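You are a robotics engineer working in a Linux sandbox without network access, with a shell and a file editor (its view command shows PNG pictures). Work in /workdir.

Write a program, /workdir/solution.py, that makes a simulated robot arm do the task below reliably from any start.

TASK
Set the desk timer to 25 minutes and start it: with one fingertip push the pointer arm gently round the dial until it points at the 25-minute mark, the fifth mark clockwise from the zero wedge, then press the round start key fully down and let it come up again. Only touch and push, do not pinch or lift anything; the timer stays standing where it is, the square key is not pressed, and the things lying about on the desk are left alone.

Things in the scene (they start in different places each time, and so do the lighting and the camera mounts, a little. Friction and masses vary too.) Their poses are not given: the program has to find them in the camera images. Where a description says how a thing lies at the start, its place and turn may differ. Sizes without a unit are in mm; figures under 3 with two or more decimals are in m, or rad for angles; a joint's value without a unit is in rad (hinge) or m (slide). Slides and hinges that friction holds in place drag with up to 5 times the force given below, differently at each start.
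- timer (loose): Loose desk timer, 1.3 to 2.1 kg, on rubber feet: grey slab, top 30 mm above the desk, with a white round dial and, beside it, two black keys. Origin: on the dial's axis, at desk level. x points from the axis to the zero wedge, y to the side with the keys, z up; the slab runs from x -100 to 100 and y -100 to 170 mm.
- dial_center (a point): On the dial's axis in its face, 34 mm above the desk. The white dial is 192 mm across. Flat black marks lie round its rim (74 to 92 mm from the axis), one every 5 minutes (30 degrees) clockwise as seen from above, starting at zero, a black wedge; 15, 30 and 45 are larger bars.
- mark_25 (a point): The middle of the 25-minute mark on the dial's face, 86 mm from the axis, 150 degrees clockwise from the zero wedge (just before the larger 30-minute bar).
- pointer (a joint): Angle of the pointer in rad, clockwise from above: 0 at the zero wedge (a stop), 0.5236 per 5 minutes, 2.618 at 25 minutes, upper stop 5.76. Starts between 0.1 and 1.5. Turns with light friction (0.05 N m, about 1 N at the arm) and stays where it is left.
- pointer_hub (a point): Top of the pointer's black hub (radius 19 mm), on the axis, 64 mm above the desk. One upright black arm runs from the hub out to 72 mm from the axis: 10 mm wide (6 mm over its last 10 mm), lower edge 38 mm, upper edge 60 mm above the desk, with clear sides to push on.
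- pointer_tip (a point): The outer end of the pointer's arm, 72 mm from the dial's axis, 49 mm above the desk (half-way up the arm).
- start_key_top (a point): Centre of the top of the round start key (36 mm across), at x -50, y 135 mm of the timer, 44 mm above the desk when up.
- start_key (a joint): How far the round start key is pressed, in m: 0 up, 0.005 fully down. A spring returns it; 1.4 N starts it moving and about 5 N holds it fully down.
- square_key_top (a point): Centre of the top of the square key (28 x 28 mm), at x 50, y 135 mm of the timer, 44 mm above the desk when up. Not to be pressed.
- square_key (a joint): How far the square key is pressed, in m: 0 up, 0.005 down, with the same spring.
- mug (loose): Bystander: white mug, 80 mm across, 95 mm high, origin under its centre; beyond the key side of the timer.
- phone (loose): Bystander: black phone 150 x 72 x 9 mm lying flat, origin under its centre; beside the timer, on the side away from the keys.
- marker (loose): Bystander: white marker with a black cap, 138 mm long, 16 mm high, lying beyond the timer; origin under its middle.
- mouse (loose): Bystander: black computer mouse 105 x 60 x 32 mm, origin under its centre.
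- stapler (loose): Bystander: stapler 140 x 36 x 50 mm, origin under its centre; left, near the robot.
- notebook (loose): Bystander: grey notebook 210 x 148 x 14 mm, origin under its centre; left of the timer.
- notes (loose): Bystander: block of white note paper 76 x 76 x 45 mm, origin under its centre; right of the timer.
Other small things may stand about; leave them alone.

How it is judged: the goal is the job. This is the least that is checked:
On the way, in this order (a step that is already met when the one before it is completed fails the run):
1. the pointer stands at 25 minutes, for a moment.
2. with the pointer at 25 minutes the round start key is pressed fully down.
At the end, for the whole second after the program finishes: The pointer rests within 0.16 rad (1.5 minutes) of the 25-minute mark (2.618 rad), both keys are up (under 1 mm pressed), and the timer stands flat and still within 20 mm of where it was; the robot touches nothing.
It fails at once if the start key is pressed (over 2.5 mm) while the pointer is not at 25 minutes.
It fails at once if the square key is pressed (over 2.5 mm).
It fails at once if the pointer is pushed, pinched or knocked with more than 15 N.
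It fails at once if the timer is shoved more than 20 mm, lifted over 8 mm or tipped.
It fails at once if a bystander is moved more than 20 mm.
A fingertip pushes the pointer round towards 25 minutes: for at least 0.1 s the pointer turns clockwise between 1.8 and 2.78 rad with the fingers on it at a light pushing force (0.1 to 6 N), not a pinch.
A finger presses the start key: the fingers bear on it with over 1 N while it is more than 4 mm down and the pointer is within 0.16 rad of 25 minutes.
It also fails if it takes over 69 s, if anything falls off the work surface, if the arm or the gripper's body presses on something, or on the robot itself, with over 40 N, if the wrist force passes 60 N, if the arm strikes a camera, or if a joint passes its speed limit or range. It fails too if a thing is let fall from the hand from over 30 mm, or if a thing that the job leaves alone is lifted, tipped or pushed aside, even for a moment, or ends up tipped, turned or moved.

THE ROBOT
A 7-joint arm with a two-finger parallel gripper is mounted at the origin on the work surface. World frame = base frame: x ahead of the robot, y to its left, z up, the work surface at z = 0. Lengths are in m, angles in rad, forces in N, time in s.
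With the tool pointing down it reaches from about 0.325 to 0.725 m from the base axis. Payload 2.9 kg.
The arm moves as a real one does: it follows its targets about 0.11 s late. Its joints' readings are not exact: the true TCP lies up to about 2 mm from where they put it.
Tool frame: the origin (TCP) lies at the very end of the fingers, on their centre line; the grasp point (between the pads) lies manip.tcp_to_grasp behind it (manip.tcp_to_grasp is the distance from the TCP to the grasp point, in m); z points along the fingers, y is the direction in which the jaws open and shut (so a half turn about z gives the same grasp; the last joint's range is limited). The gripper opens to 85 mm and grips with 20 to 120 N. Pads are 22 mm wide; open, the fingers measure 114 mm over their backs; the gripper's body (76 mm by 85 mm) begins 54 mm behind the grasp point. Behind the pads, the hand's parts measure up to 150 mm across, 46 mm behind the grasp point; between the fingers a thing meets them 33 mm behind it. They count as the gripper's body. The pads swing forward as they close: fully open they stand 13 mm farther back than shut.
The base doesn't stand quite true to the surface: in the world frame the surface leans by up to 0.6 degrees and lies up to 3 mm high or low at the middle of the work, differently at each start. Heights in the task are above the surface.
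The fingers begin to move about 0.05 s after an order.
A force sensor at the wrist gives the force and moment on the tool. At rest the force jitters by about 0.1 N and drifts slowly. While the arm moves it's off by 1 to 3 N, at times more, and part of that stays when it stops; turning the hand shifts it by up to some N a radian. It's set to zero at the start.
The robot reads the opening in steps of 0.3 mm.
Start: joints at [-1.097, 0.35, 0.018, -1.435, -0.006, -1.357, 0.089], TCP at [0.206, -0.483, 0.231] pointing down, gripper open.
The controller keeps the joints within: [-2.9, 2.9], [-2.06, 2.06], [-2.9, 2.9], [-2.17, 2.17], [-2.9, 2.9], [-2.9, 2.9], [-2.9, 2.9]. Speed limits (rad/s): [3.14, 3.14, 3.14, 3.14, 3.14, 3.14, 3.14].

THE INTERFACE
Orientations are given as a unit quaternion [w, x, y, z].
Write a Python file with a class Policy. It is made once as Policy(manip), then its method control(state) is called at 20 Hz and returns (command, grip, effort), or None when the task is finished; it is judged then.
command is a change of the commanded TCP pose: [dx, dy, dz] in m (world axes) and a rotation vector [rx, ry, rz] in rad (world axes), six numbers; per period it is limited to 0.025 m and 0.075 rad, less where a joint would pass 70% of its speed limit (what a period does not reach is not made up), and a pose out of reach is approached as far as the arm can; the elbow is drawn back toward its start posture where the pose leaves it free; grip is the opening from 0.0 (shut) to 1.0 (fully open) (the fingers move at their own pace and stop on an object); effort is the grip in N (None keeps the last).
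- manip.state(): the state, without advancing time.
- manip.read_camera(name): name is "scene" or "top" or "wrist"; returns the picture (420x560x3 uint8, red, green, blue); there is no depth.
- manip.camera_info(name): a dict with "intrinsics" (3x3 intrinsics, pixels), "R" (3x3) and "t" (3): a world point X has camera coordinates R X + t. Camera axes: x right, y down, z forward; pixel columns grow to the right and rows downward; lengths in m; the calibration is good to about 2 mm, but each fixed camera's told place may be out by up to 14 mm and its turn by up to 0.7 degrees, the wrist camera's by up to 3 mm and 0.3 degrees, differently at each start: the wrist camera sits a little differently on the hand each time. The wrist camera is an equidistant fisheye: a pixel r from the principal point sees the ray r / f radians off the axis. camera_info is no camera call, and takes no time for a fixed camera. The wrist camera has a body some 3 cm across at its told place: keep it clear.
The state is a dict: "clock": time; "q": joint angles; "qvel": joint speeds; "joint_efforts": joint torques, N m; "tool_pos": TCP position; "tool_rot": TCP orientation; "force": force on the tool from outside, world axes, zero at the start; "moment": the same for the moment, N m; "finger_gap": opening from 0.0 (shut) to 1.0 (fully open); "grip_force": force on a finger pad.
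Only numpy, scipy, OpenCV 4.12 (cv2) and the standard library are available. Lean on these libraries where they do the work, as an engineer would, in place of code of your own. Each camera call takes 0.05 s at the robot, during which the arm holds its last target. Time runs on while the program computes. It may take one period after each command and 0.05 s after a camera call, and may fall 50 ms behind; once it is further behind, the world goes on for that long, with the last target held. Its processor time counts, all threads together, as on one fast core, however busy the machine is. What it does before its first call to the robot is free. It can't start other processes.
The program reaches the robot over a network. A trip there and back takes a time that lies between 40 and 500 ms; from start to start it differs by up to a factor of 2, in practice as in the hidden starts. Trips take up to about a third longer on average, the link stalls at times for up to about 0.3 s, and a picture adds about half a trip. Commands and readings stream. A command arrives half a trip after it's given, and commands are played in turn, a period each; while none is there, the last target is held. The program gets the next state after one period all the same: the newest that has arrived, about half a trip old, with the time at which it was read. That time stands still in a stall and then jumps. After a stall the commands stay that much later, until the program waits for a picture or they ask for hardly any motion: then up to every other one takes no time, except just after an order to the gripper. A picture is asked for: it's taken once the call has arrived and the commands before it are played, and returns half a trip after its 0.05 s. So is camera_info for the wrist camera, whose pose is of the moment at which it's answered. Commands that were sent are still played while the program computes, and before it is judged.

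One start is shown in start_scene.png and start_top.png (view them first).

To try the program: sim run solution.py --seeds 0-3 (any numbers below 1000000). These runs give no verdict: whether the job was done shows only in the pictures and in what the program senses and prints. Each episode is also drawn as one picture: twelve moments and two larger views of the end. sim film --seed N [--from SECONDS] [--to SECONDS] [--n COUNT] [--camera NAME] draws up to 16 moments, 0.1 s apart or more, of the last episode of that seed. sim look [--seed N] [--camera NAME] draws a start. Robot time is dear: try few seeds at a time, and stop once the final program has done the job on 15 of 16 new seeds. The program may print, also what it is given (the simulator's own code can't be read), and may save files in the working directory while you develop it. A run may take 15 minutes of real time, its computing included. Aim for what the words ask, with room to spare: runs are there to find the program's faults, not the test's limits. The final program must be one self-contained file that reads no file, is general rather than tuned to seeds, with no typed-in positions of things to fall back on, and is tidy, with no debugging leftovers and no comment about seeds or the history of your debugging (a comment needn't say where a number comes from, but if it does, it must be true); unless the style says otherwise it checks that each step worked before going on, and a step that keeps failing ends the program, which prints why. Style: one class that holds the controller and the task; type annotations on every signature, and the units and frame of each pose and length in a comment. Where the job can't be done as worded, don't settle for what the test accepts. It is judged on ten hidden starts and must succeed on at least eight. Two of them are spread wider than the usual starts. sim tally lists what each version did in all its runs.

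View /workdir/start_scene.png

View /workdir/start_top.png

```bash
cd /workdir; ls -la; sim --help; nproc; python -V
```

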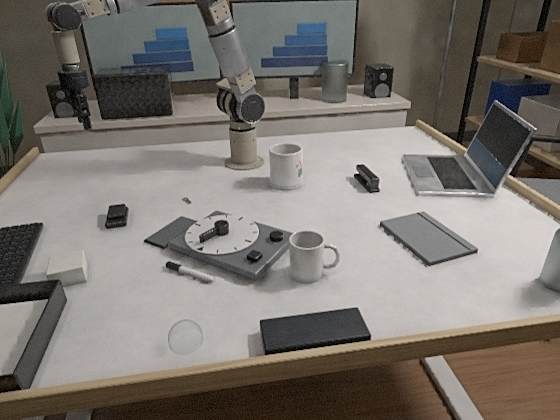

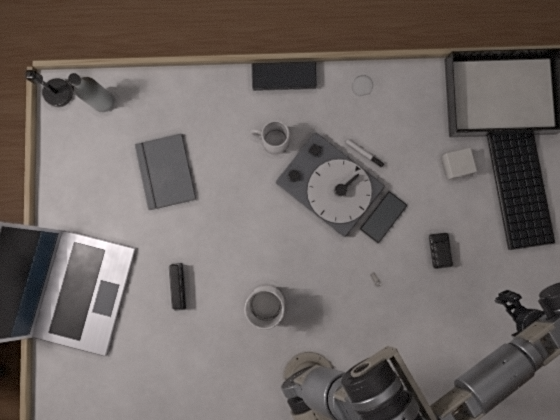

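```text
total 644
drwxr-xr-x  3 agent agent   4096 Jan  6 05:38 .
drwxr-xr-x 23 root  root    4096 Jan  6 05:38 ..
drwxr-xr-x  2 agent agent   4096 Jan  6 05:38 pics
-rw-r--r--  1 agent agent 352777 Jan  1  1970 start_scene.png
-rw-r--r--  1 agent agent 290206 Jan  1  1970 start_top.png
usage: sim [-h] {run,look,film,tally} ...

positional arguments:
  {run,look,film,tally}

options:
  -h, --help            show this help message and exit
4
Python 3.13.15
```

```bash
cd /workdir; for c in run look film tally; do sim $c --help; done; for s in 1 2 3 4 5 6; do sim look --seed $s --camera top; done; sim look --seed 1 --camera wrist; ls pics
```

```text
usage: sim run [-h] [--seeds SEEDS] [--film] program

positional arguments:
  program

options:
  -h, --help     show this help message and exit
  --seeds SEEDS
  --film
usage: sim look [-h] [--seed SEED] [--camera CAMERA]

options:
  -h, --help       show this help message and exit
  --seed SEED
  --camera CAMERA
usage: sim film [-h] [--seed SEED] [--from START] [--to STOP] [--n N]
                [--camera CAMERA]

options:
  -h, --help       show this help message and exit
  --seed SEED
  --from START
  --to STOP
  --n N
  --camera CAMERA
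usage: sim tally [-h] [program]

positional arguments:
  program

options:
  -h, --help  show this help message and exit
picture: /workdir/pics/look_1.png
picture: /workdir/pics/look_2.png
picture: /workdir/pics/look_3.png
picture: /workdir/pics/look_4.png
picture: /workdir/pics/look_5.png
picture: /workdir/pics/look_6.png
picture: /workdir/pics/look_7.png
look_1.png
look_2.png
look_3.png
look_4.png
look_5.png
look_6.png
look_7.png
```

```bash
cd /workdir; python -c "
import cv2,numpy as np
I=[cv2.imread(f'pics/look_{i}.png') for i in range(1,8)]
print([i.shape for i in I])
cv2.imwrite('m.png',np.vstack([np.hstack(I[0:3]),np.hstack(I[3:6])]))"
```

View /workdir/m.png

View /workdir/pics/look_7.png

```text
[(420, 560, 3), (420, 560, 3), (420, 560, 3), (420, 560, 3), (420, 560, 3), (420, 560, 3), (420, 560, 3)]
```

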